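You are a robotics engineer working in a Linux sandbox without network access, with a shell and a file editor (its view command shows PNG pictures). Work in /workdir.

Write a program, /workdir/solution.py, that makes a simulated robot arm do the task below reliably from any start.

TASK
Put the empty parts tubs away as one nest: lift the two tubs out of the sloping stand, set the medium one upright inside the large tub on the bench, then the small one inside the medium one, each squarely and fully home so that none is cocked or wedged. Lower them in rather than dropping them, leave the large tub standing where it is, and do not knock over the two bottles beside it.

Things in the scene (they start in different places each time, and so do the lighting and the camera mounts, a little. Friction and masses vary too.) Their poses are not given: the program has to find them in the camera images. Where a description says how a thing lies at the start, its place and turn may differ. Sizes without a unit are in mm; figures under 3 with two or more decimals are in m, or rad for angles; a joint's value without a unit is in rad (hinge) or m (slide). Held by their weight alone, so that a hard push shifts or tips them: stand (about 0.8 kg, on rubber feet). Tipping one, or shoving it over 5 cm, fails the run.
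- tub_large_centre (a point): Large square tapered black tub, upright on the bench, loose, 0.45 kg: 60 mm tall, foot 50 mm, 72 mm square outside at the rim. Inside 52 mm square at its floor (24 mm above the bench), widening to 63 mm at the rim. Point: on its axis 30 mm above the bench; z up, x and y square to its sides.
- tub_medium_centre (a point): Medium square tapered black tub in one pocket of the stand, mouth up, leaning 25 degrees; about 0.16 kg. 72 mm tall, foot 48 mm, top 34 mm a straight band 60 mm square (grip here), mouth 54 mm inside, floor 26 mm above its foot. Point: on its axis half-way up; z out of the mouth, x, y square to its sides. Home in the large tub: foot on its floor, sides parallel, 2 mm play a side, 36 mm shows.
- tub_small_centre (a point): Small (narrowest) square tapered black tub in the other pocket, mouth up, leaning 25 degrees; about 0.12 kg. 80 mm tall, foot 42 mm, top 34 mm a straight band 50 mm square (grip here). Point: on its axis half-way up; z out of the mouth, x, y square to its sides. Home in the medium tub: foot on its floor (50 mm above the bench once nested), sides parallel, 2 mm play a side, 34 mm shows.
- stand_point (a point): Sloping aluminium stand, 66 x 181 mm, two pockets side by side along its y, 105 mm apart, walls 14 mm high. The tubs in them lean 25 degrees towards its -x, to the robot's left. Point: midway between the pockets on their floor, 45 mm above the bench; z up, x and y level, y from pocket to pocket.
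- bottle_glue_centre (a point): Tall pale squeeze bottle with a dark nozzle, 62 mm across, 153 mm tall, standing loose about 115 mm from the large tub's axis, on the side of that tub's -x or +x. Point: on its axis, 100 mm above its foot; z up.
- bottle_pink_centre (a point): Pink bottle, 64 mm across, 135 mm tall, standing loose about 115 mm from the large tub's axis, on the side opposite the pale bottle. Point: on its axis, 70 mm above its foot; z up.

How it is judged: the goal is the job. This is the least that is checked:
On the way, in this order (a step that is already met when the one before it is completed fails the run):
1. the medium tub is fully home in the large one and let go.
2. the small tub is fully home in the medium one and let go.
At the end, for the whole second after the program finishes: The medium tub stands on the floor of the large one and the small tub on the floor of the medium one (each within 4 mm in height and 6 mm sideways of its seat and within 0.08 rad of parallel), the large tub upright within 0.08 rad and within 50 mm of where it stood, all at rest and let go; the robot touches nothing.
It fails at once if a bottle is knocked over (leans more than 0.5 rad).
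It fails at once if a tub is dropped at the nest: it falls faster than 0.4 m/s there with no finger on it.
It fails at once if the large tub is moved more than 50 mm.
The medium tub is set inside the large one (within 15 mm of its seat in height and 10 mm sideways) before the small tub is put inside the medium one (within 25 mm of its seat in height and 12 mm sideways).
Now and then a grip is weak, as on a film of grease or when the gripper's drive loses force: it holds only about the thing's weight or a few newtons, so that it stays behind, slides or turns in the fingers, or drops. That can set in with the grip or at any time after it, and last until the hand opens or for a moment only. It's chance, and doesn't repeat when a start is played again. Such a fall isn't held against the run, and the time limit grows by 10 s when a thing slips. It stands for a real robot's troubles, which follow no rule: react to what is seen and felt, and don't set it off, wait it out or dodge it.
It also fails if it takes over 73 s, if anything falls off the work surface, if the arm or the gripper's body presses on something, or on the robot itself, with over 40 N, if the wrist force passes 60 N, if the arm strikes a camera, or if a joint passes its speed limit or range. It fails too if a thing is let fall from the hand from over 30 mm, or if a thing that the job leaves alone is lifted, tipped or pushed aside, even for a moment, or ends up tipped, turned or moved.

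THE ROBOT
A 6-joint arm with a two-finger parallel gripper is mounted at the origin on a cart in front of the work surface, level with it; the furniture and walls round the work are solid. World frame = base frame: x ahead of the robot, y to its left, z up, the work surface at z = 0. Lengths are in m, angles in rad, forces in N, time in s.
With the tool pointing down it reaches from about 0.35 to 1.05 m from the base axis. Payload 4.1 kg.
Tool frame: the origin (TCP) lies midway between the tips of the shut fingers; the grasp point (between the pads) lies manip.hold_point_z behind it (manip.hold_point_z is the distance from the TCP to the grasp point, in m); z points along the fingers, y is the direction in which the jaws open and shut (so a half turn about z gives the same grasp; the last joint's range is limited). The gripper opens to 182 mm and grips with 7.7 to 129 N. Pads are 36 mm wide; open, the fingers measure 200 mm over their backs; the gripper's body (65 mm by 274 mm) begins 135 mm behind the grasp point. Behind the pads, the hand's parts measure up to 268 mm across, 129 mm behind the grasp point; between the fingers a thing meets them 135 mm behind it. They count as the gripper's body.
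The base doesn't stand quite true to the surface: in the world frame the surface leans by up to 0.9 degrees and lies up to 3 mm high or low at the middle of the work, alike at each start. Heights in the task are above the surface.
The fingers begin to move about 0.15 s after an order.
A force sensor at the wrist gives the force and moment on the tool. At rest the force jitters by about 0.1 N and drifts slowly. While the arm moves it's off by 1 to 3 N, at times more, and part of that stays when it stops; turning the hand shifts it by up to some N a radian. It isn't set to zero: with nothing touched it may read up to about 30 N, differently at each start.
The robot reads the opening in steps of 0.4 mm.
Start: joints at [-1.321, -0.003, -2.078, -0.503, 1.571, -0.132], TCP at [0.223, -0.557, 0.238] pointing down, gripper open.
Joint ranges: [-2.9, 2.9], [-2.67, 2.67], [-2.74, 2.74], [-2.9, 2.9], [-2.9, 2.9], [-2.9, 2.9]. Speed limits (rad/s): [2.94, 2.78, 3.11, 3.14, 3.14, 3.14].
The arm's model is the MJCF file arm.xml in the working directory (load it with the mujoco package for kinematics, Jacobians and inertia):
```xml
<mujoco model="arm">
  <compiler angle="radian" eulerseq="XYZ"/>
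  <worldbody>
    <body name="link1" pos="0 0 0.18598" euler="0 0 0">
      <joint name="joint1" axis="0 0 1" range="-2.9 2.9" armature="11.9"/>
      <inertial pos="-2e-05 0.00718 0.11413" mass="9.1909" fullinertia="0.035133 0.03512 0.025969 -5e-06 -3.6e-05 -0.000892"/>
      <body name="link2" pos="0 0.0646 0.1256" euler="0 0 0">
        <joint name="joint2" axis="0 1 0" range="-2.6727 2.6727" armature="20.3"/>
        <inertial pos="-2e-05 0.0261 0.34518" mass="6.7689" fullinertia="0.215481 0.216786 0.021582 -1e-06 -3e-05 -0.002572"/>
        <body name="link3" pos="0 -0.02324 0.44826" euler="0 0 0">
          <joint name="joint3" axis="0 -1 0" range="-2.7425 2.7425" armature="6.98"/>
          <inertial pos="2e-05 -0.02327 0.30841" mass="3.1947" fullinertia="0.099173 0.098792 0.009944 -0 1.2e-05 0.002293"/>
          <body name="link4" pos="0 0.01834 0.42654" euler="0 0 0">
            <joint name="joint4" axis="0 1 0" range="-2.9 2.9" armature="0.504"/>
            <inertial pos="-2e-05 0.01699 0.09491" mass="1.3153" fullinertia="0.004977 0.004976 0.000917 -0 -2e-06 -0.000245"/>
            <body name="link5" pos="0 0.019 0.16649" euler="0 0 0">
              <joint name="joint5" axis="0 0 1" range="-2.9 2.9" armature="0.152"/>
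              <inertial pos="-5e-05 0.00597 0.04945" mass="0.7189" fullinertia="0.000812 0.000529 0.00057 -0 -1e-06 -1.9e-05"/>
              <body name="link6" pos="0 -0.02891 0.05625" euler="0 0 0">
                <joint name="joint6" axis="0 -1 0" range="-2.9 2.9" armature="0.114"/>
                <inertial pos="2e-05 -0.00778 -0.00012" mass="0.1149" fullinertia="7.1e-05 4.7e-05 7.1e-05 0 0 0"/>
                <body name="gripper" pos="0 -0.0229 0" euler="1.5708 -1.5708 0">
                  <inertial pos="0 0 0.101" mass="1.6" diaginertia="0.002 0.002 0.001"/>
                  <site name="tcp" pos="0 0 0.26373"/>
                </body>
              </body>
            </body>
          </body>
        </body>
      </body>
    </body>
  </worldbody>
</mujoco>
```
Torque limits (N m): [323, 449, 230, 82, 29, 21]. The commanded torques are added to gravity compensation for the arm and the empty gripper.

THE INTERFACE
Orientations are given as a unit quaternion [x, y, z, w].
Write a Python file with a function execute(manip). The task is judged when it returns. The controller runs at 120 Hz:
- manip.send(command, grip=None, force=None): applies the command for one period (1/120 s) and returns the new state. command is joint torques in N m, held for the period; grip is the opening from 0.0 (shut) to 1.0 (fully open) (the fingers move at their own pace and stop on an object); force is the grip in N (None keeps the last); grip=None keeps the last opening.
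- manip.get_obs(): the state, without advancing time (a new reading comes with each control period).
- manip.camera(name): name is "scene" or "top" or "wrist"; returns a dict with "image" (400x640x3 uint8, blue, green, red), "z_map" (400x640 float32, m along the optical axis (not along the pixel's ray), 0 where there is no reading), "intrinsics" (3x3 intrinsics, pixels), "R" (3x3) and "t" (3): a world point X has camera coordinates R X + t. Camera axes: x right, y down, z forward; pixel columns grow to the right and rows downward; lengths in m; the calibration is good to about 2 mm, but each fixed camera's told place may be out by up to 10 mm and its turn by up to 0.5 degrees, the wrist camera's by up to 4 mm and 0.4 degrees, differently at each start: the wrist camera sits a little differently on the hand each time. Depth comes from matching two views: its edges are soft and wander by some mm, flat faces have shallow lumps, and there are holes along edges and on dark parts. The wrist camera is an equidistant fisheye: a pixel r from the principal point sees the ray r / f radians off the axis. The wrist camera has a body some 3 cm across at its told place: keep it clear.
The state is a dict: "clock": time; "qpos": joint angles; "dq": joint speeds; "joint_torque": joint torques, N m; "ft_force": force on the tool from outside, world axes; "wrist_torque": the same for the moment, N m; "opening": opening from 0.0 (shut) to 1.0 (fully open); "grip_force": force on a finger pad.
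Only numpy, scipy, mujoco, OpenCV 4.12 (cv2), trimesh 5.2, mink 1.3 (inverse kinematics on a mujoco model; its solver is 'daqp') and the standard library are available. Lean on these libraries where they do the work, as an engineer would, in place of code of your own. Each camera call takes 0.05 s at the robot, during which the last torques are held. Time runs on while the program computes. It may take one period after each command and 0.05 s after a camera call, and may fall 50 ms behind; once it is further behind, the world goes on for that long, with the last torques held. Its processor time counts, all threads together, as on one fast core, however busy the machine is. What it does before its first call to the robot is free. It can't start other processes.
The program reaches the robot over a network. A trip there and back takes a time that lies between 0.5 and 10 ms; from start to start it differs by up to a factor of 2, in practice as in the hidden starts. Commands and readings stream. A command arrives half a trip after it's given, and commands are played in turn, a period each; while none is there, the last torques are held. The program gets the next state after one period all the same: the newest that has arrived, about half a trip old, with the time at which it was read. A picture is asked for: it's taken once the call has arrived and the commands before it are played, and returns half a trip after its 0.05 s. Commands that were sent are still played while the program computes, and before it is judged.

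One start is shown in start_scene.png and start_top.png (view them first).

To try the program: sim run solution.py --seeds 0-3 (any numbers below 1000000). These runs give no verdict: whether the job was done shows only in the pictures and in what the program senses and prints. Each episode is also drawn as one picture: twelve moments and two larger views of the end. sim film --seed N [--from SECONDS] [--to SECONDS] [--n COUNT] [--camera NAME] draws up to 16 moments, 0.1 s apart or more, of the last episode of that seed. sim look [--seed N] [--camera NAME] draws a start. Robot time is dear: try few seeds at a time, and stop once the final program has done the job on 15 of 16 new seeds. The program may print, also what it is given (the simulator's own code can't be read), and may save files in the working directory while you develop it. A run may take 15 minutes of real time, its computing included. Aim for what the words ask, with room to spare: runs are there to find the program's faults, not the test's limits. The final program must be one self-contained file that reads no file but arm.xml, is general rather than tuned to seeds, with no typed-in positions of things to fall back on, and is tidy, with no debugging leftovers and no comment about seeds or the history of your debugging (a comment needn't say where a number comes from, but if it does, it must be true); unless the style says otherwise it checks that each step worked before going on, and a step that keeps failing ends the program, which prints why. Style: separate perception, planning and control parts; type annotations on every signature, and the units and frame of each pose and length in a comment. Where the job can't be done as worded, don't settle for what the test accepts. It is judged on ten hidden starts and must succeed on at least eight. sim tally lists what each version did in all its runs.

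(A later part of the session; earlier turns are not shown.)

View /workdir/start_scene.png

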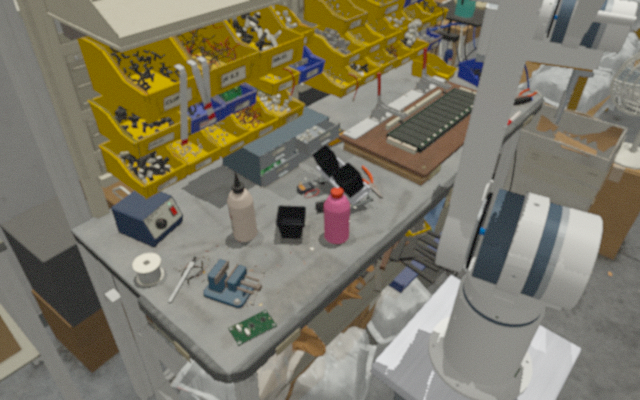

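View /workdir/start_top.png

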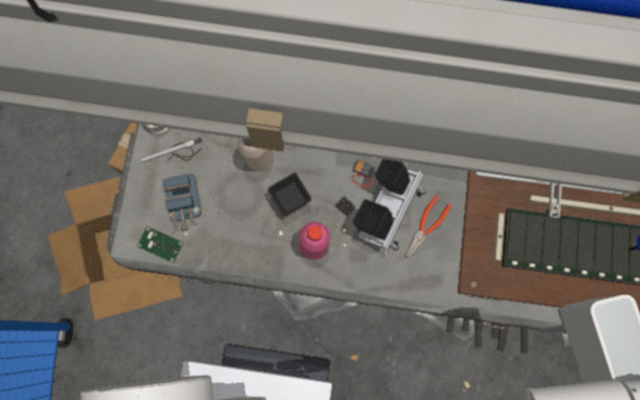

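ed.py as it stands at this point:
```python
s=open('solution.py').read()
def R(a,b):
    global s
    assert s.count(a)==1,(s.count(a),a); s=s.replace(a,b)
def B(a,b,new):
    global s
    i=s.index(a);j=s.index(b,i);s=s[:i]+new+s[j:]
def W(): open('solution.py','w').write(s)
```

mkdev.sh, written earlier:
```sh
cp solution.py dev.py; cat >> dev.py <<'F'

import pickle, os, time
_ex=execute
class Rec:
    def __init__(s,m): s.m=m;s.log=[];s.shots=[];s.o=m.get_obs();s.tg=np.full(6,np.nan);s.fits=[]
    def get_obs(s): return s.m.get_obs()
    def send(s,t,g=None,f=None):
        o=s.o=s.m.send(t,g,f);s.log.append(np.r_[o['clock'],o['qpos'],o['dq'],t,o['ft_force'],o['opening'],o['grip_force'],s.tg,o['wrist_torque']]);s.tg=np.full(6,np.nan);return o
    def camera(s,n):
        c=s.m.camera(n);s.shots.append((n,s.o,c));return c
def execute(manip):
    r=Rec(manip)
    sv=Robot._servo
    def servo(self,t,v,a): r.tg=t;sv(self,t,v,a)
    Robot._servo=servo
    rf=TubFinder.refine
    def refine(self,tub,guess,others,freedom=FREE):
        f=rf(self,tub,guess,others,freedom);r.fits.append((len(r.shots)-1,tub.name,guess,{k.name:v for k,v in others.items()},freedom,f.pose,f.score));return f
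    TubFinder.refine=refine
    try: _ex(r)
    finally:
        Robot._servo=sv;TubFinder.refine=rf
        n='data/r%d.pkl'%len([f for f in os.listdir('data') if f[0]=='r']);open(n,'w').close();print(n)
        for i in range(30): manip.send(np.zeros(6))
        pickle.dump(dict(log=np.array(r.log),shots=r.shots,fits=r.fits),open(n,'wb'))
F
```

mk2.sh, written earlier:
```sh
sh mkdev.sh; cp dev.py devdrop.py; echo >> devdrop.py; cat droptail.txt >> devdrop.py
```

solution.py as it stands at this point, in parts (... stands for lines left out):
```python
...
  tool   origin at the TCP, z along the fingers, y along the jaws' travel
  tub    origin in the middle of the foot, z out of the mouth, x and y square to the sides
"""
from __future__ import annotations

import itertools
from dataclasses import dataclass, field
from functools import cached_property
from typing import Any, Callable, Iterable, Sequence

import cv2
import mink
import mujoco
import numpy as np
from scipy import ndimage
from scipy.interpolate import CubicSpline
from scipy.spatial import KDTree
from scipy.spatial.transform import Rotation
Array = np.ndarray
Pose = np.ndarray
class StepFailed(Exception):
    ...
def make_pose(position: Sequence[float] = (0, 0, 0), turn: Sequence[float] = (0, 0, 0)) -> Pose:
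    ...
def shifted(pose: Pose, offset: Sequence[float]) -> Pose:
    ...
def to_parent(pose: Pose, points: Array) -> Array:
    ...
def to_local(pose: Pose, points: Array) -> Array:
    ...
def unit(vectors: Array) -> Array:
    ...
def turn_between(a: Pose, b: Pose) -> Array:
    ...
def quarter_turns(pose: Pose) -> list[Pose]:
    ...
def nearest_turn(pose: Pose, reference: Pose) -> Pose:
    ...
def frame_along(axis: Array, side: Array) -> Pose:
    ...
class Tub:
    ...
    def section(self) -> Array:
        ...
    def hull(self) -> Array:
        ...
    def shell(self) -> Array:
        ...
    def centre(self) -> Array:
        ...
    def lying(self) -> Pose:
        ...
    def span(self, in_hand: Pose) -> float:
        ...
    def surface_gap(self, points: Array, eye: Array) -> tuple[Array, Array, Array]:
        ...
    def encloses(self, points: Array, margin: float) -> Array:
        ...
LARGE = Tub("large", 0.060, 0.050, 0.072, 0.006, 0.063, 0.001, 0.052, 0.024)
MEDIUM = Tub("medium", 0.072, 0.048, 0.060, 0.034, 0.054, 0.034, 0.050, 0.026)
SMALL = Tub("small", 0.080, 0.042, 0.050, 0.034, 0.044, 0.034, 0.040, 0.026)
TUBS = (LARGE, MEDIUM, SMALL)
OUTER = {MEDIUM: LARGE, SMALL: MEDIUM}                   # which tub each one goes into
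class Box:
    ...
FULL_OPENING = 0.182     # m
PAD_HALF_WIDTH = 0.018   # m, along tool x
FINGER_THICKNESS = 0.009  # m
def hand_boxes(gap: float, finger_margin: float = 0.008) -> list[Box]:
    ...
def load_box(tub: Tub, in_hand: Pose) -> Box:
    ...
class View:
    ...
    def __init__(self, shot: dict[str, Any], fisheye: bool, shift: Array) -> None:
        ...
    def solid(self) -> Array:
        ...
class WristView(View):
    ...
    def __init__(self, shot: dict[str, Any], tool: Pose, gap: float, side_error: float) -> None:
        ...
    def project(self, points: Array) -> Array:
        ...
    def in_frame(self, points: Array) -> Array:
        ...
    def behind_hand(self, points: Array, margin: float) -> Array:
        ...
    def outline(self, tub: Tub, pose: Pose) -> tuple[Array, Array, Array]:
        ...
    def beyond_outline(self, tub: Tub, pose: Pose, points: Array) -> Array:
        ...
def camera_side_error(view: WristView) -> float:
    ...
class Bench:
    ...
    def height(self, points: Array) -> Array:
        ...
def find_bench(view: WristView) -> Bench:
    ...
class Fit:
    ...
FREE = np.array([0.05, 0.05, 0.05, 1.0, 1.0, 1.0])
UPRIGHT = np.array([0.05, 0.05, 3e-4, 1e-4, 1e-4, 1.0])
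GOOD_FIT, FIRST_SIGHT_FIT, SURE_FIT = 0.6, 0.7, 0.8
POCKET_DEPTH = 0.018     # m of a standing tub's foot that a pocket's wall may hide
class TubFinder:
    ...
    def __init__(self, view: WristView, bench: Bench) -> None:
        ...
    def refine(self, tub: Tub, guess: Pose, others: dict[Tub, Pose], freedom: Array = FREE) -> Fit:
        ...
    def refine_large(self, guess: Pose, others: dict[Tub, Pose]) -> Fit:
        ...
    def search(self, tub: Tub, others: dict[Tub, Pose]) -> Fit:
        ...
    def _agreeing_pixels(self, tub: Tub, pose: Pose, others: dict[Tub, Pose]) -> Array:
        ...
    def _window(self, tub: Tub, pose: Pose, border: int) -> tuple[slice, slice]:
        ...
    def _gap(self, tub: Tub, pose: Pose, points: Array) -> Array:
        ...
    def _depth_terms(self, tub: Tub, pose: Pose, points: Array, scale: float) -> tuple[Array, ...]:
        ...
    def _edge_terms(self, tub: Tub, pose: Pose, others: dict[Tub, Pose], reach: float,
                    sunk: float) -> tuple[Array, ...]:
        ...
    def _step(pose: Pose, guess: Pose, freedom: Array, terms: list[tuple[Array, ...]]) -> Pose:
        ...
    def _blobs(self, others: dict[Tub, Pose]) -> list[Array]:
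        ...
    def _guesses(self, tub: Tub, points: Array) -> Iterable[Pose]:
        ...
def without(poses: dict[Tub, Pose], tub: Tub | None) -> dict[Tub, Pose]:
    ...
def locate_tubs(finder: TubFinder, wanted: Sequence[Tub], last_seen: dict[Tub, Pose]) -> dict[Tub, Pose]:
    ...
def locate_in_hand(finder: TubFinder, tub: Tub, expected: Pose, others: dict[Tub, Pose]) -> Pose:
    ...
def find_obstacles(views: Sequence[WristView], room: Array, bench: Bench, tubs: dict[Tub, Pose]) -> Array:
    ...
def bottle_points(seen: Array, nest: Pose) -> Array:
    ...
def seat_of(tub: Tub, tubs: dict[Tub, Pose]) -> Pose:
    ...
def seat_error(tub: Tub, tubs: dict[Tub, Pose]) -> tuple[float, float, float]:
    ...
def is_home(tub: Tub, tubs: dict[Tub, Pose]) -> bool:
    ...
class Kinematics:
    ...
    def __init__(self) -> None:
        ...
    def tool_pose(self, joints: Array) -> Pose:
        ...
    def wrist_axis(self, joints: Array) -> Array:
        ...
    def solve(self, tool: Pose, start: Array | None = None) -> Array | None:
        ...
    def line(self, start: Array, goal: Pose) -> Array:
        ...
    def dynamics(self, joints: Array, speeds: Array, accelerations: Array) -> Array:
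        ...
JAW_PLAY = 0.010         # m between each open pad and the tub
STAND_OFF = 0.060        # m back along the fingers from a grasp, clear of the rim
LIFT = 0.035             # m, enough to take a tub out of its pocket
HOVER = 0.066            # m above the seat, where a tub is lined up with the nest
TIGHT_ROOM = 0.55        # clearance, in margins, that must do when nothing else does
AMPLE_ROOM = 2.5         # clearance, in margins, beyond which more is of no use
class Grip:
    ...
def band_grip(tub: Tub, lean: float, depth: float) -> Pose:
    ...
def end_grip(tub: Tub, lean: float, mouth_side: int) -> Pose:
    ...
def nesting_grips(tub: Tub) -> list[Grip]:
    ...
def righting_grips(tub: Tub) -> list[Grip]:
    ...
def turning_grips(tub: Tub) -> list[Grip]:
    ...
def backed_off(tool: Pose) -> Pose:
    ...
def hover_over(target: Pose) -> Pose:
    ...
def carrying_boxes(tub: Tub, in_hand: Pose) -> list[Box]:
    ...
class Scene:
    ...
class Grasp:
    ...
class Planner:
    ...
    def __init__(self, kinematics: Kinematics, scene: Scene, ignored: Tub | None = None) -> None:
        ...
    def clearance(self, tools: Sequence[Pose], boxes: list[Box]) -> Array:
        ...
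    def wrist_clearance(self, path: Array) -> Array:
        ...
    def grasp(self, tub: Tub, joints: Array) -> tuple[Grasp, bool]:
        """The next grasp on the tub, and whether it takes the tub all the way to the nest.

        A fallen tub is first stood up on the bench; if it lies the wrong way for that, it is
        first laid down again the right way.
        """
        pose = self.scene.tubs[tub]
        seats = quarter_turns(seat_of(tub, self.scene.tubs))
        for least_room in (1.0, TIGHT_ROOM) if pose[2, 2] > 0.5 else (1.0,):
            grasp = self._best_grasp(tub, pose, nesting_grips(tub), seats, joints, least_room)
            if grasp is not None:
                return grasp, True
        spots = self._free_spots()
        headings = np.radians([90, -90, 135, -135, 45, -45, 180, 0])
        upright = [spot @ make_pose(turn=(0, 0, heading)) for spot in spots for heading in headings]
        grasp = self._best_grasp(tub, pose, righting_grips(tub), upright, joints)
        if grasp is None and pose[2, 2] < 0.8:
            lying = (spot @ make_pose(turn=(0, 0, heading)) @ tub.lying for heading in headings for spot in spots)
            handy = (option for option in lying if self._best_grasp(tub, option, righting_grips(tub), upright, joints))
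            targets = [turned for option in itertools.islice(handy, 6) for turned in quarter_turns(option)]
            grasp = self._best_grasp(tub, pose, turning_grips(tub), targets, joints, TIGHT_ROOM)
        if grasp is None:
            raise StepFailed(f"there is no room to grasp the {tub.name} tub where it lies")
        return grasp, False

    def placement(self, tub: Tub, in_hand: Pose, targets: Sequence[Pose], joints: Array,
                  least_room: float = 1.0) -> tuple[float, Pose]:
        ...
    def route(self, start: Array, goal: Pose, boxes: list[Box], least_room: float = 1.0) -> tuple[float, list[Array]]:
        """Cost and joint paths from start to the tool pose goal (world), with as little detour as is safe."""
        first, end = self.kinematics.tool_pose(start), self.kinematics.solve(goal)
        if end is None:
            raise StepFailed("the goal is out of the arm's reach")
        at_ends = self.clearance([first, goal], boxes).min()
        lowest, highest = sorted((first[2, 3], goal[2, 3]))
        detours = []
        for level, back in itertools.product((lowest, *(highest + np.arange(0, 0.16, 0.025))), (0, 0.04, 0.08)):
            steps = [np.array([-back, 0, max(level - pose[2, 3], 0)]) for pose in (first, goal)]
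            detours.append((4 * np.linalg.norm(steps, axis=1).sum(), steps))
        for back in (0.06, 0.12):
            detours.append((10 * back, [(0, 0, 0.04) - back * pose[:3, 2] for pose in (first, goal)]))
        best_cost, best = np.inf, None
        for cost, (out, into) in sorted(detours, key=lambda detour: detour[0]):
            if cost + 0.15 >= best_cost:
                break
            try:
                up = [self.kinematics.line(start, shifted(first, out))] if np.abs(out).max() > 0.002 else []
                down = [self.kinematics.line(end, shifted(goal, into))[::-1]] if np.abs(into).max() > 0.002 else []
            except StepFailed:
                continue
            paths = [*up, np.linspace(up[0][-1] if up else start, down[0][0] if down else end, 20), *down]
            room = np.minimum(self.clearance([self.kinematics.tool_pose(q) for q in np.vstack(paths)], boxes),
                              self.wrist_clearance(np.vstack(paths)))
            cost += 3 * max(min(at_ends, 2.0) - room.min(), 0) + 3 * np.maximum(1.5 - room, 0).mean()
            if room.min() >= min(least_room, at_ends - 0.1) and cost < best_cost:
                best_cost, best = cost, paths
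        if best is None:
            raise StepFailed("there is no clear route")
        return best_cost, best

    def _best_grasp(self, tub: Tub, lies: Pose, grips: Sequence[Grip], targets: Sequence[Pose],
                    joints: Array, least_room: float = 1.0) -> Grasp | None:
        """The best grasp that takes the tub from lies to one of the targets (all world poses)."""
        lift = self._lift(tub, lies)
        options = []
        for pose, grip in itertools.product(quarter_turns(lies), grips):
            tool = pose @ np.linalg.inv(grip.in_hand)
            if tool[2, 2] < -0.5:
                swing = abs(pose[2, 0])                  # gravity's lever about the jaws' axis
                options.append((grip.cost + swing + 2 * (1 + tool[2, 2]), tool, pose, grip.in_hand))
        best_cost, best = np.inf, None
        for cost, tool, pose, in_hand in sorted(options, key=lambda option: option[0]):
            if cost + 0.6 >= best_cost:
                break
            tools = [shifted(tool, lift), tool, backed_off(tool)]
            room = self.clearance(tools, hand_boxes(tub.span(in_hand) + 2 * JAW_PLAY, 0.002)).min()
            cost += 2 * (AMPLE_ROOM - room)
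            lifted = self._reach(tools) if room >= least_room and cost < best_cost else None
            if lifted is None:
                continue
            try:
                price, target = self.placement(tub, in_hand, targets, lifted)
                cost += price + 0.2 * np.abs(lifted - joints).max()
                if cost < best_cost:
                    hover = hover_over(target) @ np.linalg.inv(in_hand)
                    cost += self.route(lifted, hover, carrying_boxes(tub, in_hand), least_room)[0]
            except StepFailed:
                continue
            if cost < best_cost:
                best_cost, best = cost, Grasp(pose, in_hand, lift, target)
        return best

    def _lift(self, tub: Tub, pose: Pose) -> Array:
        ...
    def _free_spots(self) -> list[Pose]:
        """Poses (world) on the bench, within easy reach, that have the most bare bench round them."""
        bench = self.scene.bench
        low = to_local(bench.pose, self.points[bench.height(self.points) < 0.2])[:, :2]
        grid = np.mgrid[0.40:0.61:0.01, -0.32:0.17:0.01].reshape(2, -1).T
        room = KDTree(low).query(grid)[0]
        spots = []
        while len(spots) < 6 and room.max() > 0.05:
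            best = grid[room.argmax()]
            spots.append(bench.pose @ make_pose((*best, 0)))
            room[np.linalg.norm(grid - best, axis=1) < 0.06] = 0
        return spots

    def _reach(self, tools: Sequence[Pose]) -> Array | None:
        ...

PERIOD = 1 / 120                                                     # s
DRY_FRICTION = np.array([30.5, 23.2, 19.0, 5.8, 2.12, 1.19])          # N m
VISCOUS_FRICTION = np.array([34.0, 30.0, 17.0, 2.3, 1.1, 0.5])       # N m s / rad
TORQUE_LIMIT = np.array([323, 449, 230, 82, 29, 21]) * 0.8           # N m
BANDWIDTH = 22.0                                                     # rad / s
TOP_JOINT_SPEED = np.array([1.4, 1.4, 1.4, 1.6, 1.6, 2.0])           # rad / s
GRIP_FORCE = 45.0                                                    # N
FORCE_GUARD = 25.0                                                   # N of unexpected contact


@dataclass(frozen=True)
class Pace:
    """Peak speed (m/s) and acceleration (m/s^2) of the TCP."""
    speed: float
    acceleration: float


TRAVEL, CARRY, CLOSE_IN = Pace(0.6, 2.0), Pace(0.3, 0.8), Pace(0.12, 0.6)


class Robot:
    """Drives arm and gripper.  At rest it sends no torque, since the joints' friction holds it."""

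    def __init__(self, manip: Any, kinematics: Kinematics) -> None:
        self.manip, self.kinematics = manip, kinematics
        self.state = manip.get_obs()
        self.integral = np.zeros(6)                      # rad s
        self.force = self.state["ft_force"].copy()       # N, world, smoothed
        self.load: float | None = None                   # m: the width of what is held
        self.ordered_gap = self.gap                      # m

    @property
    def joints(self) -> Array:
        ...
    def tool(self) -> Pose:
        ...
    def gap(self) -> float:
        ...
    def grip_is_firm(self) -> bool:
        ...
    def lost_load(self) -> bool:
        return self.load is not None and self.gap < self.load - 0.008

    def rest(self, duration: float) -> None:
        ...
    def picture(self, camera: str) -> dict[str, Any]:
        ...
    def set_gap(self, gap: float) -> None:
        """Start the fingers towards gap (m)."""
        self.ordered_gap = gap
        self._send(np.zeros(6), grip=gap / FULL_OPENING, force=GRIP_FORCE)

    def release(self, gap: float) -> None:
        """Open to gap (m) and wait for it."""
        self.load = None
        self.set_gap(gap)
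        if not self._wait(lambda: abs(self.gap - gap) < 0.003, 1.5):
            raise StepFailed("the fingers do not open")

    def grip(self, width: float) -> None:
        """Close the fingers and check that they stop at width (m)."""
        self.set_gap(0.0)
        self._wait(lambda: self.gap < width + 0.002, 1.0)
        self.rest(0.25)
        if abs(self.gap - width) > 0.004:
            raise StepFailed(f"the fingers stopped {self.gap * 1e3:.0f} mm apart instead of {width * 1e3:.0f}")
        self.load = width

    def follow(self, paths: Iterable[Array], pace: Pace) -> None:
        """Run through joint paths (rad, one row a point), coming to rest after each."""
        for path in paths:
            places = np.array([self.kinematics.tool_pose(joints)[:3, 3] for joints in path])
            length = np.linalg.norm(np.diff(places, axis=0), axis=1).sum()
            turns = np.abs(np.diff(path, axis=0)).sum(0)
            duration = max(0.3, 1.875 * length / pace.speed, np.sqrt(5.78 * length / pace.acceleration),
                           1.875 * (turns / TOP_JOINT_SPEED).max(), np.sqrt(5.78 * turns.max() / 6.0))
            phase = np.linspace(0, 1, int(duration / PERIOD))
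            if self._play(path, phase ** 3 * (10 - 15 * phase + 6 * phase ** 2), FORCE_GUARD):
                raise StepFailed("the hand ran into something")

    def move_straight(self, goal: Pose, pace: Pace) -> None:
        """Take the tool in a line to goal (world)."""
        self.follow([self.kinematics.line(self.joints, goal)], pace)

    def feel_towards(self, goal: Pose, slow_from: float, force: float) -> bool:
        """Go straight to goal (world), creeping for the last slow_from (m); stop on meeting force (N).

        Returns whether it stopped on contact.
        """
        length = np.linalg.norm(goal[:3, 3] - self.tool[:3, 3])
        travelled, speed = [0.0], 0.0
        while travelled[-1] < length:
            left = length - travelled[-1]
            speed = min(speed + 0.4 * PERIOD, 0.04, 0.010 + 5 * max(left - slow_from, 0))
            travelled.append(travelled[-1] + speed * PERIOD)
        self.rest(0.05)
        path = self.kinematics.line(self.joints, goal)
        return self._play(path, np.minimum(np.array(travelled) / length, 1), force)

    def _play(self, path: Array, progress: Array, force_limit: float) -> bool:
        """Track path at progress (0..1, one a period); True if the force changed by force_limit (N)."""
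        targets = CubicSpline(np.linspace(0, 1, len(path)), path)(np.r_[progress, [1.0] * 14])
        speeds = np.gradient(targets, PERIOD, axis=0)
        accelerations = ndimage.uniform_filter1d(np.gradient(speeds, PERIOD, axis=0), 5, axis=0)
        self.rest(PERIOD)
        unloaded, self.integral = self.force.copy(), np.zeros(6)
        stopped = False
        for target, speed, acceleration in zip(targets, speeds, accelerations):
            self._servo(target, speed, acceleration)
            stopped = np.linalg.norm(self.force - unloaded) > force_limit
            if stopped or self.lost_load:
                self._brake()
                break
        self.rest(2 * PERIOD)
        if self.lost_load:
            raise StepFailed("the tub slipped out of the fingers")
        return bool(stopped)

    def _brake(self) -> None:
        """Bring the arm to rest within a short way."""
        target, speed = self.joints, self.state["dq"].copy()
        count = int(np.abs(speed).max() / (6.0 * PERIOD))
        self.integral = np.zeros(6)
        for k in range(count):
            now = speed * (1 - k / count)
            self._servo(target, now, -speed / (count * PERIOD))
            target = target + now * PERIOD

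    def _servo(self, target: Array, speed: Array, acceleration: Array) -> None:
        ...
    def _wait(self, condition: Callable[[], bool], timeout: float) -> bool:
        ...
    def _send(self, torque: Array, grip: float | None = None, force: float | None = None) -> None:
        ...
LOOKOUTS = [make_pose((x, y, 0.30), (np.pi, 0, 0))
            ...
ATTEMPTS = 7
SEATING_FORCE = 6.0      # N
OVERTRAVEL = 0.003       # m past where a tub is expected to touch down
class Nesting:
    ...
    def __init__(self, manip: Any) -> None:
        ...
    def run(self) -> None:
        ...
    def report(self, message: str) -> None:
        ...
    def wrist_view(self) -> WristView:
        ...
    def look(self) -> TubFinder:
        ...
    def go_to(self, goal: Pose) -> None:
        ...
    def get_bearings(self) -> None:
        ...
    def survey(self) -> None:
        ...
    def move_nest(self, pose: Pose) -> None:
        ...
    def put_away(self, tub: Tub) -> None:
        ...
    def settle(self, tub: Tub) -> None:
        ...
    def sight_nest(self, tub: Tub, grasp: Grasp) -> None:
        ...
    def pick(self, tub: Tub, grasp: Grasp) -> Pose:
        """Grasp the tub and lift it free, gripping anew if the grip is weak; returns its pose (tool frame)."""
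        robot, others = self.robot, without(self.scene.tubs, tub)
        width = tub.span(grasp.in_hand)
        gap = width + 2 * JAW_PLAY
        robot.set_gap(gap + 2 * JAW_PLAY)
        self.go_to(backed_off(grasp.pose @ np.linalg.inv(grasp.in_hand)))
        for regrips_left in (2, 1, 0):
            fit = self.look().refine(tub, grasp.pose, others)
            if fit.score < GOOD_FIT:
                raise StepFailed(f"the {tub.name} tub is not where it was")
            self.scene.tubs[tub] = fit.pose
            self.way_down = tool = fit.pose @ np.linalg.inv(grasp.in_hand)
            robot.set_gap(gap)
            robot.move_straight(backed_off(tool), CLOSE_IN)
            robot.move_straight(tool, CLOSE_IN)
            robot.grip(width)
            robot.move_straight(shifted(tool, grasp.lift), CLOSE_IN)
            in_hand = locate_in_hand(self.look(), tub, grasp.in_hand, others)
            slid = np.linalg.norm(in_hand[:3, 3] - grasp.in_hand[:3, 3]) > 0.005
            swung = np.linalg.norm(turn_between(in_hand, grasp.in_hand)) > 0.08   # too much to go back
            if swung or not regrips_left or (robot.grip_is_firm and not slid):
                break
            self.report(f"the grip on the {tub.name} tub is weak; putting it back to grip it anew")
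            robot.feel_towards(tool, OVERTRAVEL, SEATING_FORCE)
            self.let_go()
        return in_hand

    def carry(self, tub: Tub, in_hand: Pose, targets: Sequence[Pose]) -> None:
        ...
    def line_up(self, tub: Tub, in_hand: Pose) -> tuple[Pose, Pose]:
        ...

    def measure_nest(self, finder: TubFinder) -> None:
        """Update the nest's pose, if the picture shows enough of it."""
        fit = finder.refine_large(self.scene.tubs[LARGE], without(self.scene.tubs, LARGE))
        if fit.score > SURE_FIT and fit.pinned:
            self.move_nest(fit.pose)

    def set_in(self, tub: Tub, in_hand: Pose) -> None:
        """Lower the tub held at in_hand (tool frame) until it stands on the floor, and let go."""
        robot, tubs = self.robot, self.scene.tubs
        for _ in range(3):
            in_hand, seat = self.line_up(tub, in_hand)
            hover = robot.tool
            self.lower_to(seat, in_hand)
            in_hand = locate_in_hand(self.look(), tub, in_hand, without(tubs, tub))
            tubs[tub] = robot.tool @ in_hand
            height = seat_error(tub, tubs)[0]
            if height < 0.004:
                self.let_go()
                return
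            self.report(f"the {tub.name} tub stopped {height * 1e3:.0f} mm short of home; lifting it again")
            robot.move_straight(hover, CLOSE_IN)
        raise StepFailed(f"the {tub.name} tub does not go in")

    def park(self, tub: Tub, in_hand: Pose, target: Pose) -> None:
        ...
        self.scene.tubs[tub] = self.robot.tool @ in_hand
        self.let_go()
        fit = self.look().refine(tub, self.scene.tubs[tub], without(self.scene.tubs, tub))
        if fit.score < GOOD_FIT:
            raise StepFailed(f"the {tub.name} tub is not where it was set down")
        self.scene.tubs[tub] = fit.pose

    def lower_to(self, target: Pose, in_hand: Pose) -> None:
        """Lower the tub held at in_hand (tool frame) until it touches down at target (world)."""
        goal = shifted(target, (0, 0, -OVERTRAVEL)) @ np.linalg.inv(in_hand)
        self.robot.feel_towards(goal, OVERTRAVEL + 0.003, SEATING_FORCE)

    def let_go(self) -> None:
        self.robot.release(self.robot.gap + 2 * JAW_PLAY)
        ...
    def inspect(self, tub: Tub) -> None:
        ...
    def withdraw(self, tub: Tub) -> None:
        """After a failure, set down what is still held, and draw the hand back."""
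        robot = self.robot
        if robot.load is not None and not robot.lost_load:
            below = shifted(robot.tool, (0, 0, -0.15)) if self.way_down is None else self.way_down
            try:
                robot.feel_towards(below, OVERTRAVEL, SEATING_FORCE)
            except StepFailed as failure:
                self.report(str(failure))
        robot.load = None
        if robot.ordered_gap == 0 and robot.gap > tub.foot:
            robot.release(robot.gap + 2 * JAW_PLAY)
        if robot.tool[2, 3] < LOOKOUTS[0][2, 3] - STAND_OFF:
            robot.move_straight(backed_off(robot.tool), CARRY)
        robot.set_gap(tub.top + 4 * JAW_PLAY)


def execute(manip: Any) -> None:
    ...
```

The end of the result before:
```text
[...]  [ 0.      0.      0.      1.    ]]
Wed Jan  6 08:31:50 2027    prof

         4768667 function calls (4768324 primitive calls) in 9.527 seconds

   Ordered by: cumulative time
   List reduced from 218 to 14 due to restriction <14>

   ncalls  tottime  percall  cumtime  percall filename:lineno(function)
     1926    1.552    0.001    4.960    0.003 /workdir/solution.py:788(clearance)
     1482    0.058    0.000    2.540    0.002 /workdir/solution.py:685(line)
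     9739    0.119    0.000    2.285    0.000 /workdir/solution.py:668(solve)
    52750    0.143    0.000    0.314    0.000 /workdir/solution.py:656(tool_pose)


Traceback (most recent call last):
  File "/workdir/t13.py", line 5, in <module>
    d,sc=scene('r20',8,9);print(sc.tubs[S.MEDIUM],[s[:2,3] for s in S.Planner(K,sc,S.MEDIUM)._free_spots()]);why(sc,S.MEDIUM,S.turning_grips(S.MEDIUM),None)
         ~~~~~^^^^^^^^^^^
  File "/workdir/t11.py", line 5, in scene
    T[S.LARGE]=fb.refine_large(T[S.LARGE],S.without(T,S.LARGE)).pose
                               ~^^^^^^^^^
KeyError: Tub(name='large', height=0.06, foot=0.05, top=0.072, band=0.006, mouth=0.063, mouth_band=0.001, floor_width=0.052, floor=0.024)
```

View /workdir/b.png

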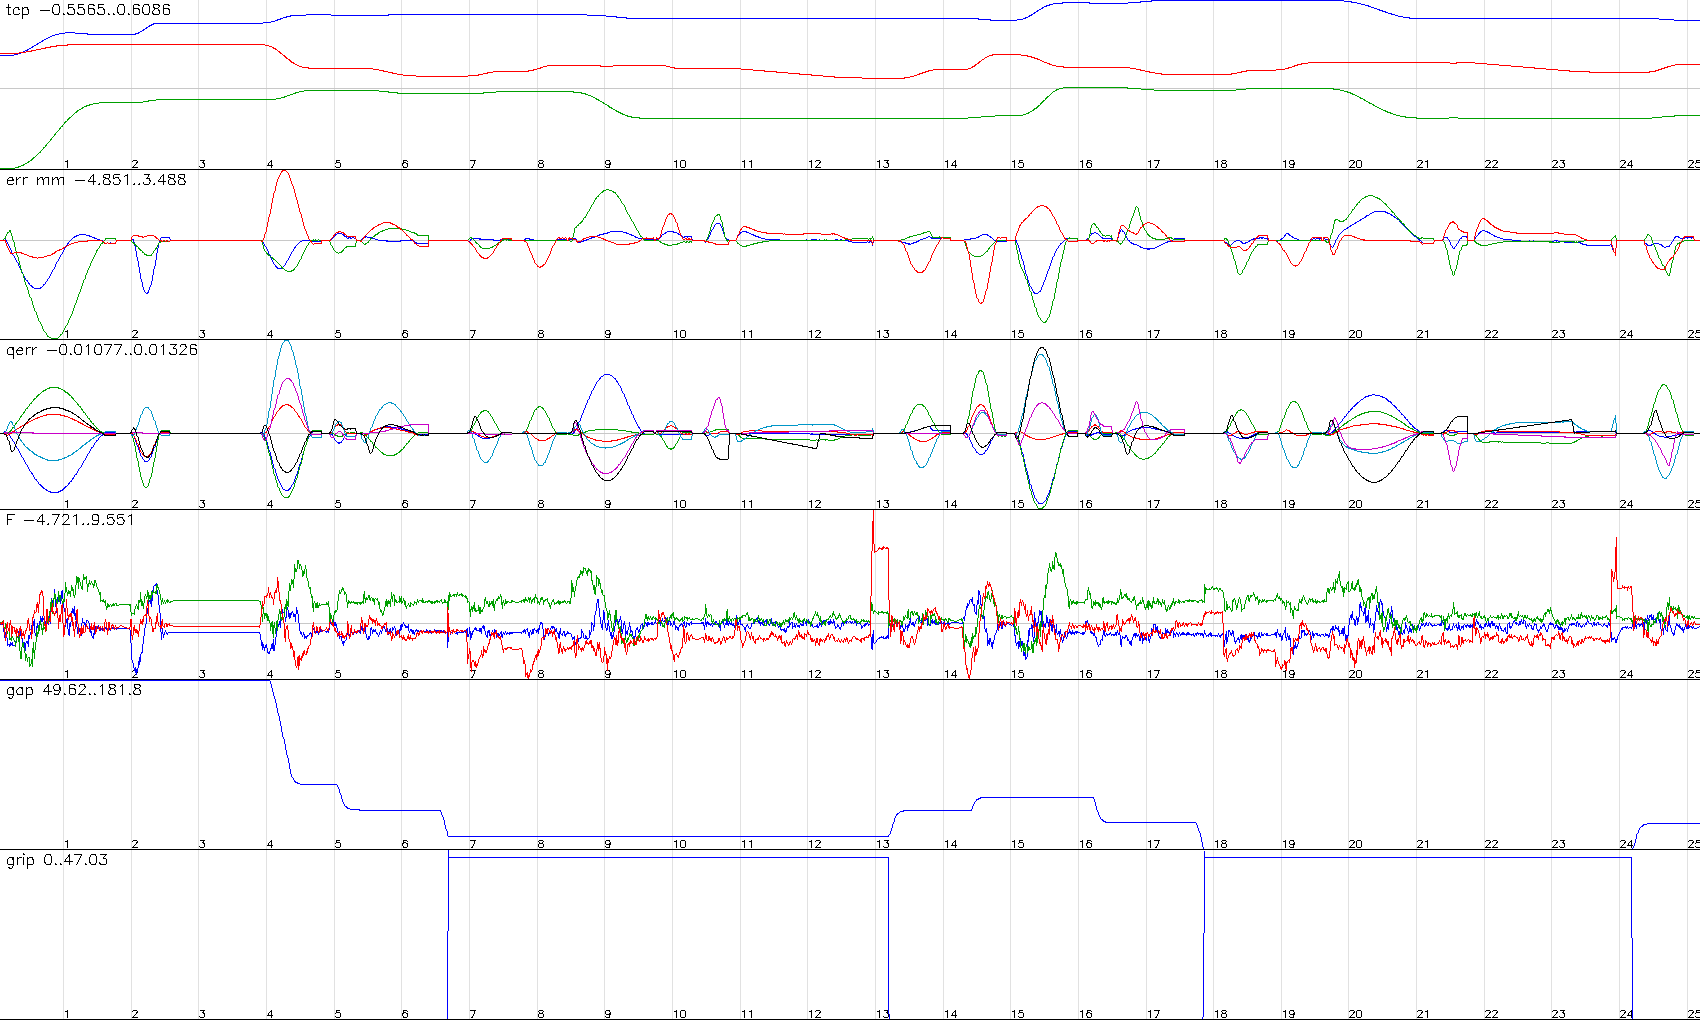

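```bash
cd /workdir; export OMP_NUM_THREADS=1 OPENBLAS_NUM_THREADS=1; python - <<'E'
from ed import *
import ed
B('    def grip(self','    def feel_towards','''    def grip(self, width: float) -> None:
        """Close the fingers and check that they stop at width (m)."""
        self.set_gap(width - SQUEEZE)
        self._wait(lambda: self.gap < width + 0.002, 1.0)
        self._wait(lambda: self.grip_is_firm, 0.4)
        self.rest(0.1)
        if abs(self.gap - width) > 0.003:
            raise StepFailed(f"the fingers stopped {self.gap * 1e3:.0f} mm apart instead of {width * 1e3:.0f}")
        self.load = width

    def follow(self, paths: Iterable[Array], pace: Pace, while_firm: bool = False) -> bool:
        """Run through joint paths (rad, one row a point), coming to rest after each.

        With while_firm it stops if the pads' force sags.  Returns whether it got to the end.
        """
        for path in paths:
            places = np.array([self.kinematics.tool_pose(joints)[:3, 3] for joints in path])
            length = np.linalg.norm(np.diff(places, axis=0), axis=1).sum()
            turns = np.abs(np.diff(path, axis=0)).sum(0)
            duration = max(0.3, 1.875 * length / pace.speed, np.sqrt(5.78 * length / pace.acceleration),
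                           1.875 * (turns / TOP_JOINT_SPEED).max(), np.sqrt(5.78 * turns.max() / JOINT_ACCELERATION))
            phase = np.linspace(0, 1, int(duration / PERIOD))
            progress = phase ** 3 * (10 - 15 * phase + 6 * phase ** 2)   # minimum jerk
            outcome = self._play(path, progress, FORCE_GUARD, while_firm)
            if outcome is Outcome.CONTACT:
                raise StepFailed("the hand ran into something")
            if outcome is Outcome.WEAK_GRIP:
                return False
        return True

    def move_straight(self, goal: Pose, pace: Pace, while_firm: bool = False) -> bool:
        """Take the tool in a line to goal (world); otherwise as follow."""
        return self.follow([self.kinematics.line(self.joints, goal)], pace, while_firm)

''')
R('''        travelled, speed = [0.0], 0.0
''','''        if length < 0.0005:
            return False
        travelled, speed = [0.0], 0.0
''')
R("return self._play(path, np.minimum(np.array(travelled) / length, 1), force)","return self._play(path, np.minimum(np.array(travelled) / length, 1), force, False) is Outcome.CONTACT")
R('''force_limit: float) -> bool:
        """Track path at progress (0..1, one a period); True if the force changed by force_limit (N)."""''','''force_limit: float, while_firm: bool) -> Outcome:
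        """Track path at progress (0..1, one a period), stopping if the force changes by force_limit (N)."""''')
B("        stopped = False\n","    def _brake","""        outcome = Outcome.ARRIVED
        for target, speed, acceleration in zip(targets, speeds, accelerations):
            self._servo(target, speed, acceleration)
            if np.linalg.norm(self.force - unloaded) > force_limit:
                outcome = Outcome.CONTACT
            elif while_firm and not self.grip_is_firm:
                outcome = Outcome.WEAK_GRIP
            if outcome is not Outcome.ARRIVED or self.lost_load:
                self._brake()
                break
        self.rest(2 * PERIOD)
        if self.lost_load:
            raise StepFailed("the tub slipped out of the fingers")
        return outcome

""")
R("(6.0 * PERIOD)","(JOINT_ACCELERATION * PERIOD)")
R("GRIP_FORCE = 45.0 ","JOINT_ACCELERATION = 6.0                                             # rad / s^2\nSQUEEZE = 0.012          # m ordered past a tub's width; no more, or the jaws could catch a slipping tub's wall\nGRIP_FORCE = 45.0 ")
R("self.gap < self.load - 0.008","self.gap < self.load - SQUEEZE / 2")
R("class Robot:",'''class Outcome(Enum):
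    """How a move ended."""
    ARRIVED = auto()
    CONTACT = auto()
    WEAK_GRIP = auto()


class Robot:''')
R("from functools","from enum import Enum, auto\nfrom functools")
R("for regrips_left in (2, 1, 0):","for regrips_left in (3, 2, 1, 0):")
B("            robot.move_straight(shifted(tool, grasp.lift)","            self.report(f\"the grip on","""            if robot.move_straight(shifted(tool, grasp.lift), CLOSE_IN, while_firm=regrips_left > 0):
                in_hand = locate_in_hand(self.look(), tub, grasp.in_hand, others)
                slid = np.linalg.norm(in_hand[:3, 3] - grasp.in_hand[:3, 3]) > 0.007
                swung = np.linalg.norm(turn_between(in_hand, grasp.in_hand)) > 0.08   # too much to go back
                if swung or not regrips_left or (robot.grip_is_firm and not slid):
                    break
""")
B("            self.lower_to(seat, in_hand)","            if height < 0.004","""            touched = self.lower_to(seat, in_hand)
            tubs[tub] = robot.tool @ in_hand
            if not touched or abs(seat_error(tub, tubs)[0]) > 0.002:     # not felt where it should be
                in_hand = locate_in_hand(self.look(), tub, in_hand, without(tubs, tub))
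                tubs[tub] = robot.tool @ in_hand
            height = seat_error(tub, tubs)[0]
""")
R('''in_hand: Pose) -> None:
        """Lower the tub held at in_hand (tool frame) until it touches down at target (world)."""''','''in_hand: Pose) -> bool:
        """Lower the tub held at in_hand (tool frame) to target (world); returns whether it felt contact."""''')
R("        self.robot.feel_towards(goal, OVERTRAVEL + 0.003","        return self.robot.feel_towards(goal, OVERTRAVEL + 0.003")
B("        robot.load = None\n        if robot.ordered_gap == 0","        if robot.tool[2, 3] <","""        robot.release(min(robot.gap + 2 * JAW_PLAY, FULL_OPENING) if robot.gripping else robot.ordered_gap)
""")
R('''        self.ordered_gap = self.gap                      # m
''','''        self.ordered_gap = self.gap                      # m
        self.gripping = False                            # whether the last order was to close on something
''')
R("        self.ordered_gap = gap\n","        self.ordered_gap, self.gripping = gap, False\n")
R("        self.set_gap(width - SQUEEZE)\n","        self.set_gap(width - SQUEEZE)\n        self.gripping = True\n")
# planner
R("joints: Array, least_room: float = 1.0) -> Grasp | None:","joints: Array, least_room: float = 1.0, good_enough: float = 0.0) -> Grasp | None:")
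R('''one of the targets (all world poses)."""
        lift''','''one of the targets (all world poses).

        The search ends early at a grasp whose cost is no more than good_enough.
        """
        lift''')
R("if cost + 0.6 >= best_cost:","if best_cost <= max(cost + 0.6, good_enough):")
R("righting_grips(tub), upright, joints)\n","righting_grips(tub), upright, joints, good_enough=6)\n")
R("handy = (option for option in lying if self._best_grasp(tub, option, righting_grips(tub), upright, joints))","handy = (option for option in lying\n                     if self._best_grasp(tub, option, righting_grips(tub), upright, joints, 2.0, good_enough=20))")
R("islice(handy, 6)","islice(handy, 5)")
R("joints, TIGHT_ROOM)","joints, TIGHT_ROOM, good_enough=6)")
R("carrying_boxes(tub, in_hand), least_room)[0]","carrying_boxes(tub, in_hand), min(least_room, 1))[0]")
R("np.mgrid[0.40:0.61","np.mgrid[0.42:0.59")
R("(highest + np.arange(0, 0.16, 0.025))), (0, 0.04, 0.08))","(highest + np.arange(0, 0.16, 0.025))), (0, 0.05))")
W()
E
sed -i "s/        for i in range(30): manip.send(np.zeros(6))/        try: [manip.send(np.zeros(6)) for i in range(30)]\n        except BaseException: pass/" mkdev.sh; sed -i 1d droptail.txt; sh mk2.sh
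python t5.py norm 3 120 > o1 & python t5.py fall 1 25 > o2 ; wait;  grep FAIL o1; tail -1 o1; awk '{print $3,$NF}' o2 | tr '\n' ';'; sim run dev.py --seeds 18-23
```

```text
236 236
2 1.41;2 0.91;1 0.70;2 0.41;1 1.01;1 0.41;2 2.26;1 1.53;[ 4.0;[ 4.6;1 0.69;2 0.75;2 1.03;0 0.14;1 4.23;2 2.33;2 1.12;1 0.47;[ 3.9;1 2.00;1 3.15;1 0.45;2 5.98;2 1.42;1 3.25;2 0.91;1 0.47;2 0.94;2 0.68;1 0.27;1 0.63;1 1.71;2 5.26;2 4.02;1 0.52;2 0.49;[ 1.0;1 0.85;2 1.31;[ 2.0;2 7.25;2 4.62;[0.4624 0.3;1 1.20;0 0.03;1 2.29;2 1.09;0 0.15;1 2.26;2 0.75; 50;seed 18: ran (29.77 s, 1.44 s of it while the program computed)
  peaks (forces smoothed over 0.04 s; joint_speed as a share of its limit): {'wrist_N': 4.77, 'joint_speed': 0.64}
  printed:
     15.7 s  the medium tub is home: -0.4 mm in height, 0.8 mm sideways, 0.011 rad off parallel
     28.2 s  the small tub is home: -0.4 mm in height, 4.2 mm sideways, 0.016 rad off parallel
    data/r26.pkl
seed 19: ran (26.05 s, 1.18 s of it while the program computed)
  peaks (forces smoothed over 0.04 s; joint_speed as a share of its limit): {'wrist_N': 8.01, 'joint_speed': 0.48}
  printed:
     13.9 s  the medium tub is home: +0.2 mm in height, 1.4 mm sideways, 0.015 rad off parallel
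     24.5 s  the small tub is home: -0.2 mm in height, 1.8 mm sideways, 0.019 rad off parallel
    data/r25.pkl
seed 20: ran (30.42 s, 1.33 s of it while the program computed)
  peaks (forces smoothed over 0.04 s; joint_speed as a share of its limit): {'wrist_N': 7.19, 'joint_speed': 0.61}
  printed:
     17.4 s  the medium tub is home: +0.1 mm in height, 1.0 mm sideways, 0.007 rad off parallel
     28.8 s  the small tub is home: +0.2 mm in height, 1.0 mm sideways, 0.026 rad off parallel
    data/r27.pkl
seed 21: ran (25.87 s, 1.11 s of it while the program computed)
  peaks (forces smoothed over 0.04 s; joint_speed as a share of its limit): {'wrist_N': 5.52, 'joint_speed': 0.64}
  printed:
     13.8 s  the medium tub is home: +0.2 mm in height, 0.2 mm sideways, 0.013 rad off parallel
     24.3 s  the small tub is home: +0.1 mm in height, 1.2 mm sideways, 0.017 rad off parallel
    data/r24.pkl
seed 22: ran (27.55 s, 1.24 s of it while the program computed)
  peaks (forces smoothed over 0.04 s; joint_speed as a share of its limit): {'wrist_N': 6.71, 'joint_speed': 0.48}
  printed:
     14.5 s  the medium tub is home: +0.2 mm in height, 0.9 mm sideways, 0.009 rad off parallel
     26.0 s  the small tub is home: +0.0 mm in height, 0.6 mm sideways, 0.020 rad off parallel
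    data/r29.pkl
seed 23: ran (24.7 s, 0.88 s of it while the program computed)
  peaks (forces smoothed over 0.04 s; joint_speed as a share of its limit): {'wrist_N': 6.94, 'joint_speed': 0.48}
  printed:
     12.7 s  the medium tub is home: -0.1 mm in height, 0.4 mm sideways, 0.021 rad off parallel
     23.1 s  the small tub is home: -0.5 mm in height, 0.9 mm sideways, 0.025 rad off parallel
    data/r28.pkl
seed 18 drawn, picture: /workdir/pics/film_33_18.png
seed 19 drawn, picture: /workdir/pics/film_33_19.png
seed 20 drawn, picture: /workdir/pics/film_33_20.png
seed 21 drawn, picture: /workdir/pics/film_33_21.png
seed 22 drawn, picture: /workdir/pics/film_33_22.png
seed 23 drawn, picture: /workdir/pics/film_33_23.png
6 run
```

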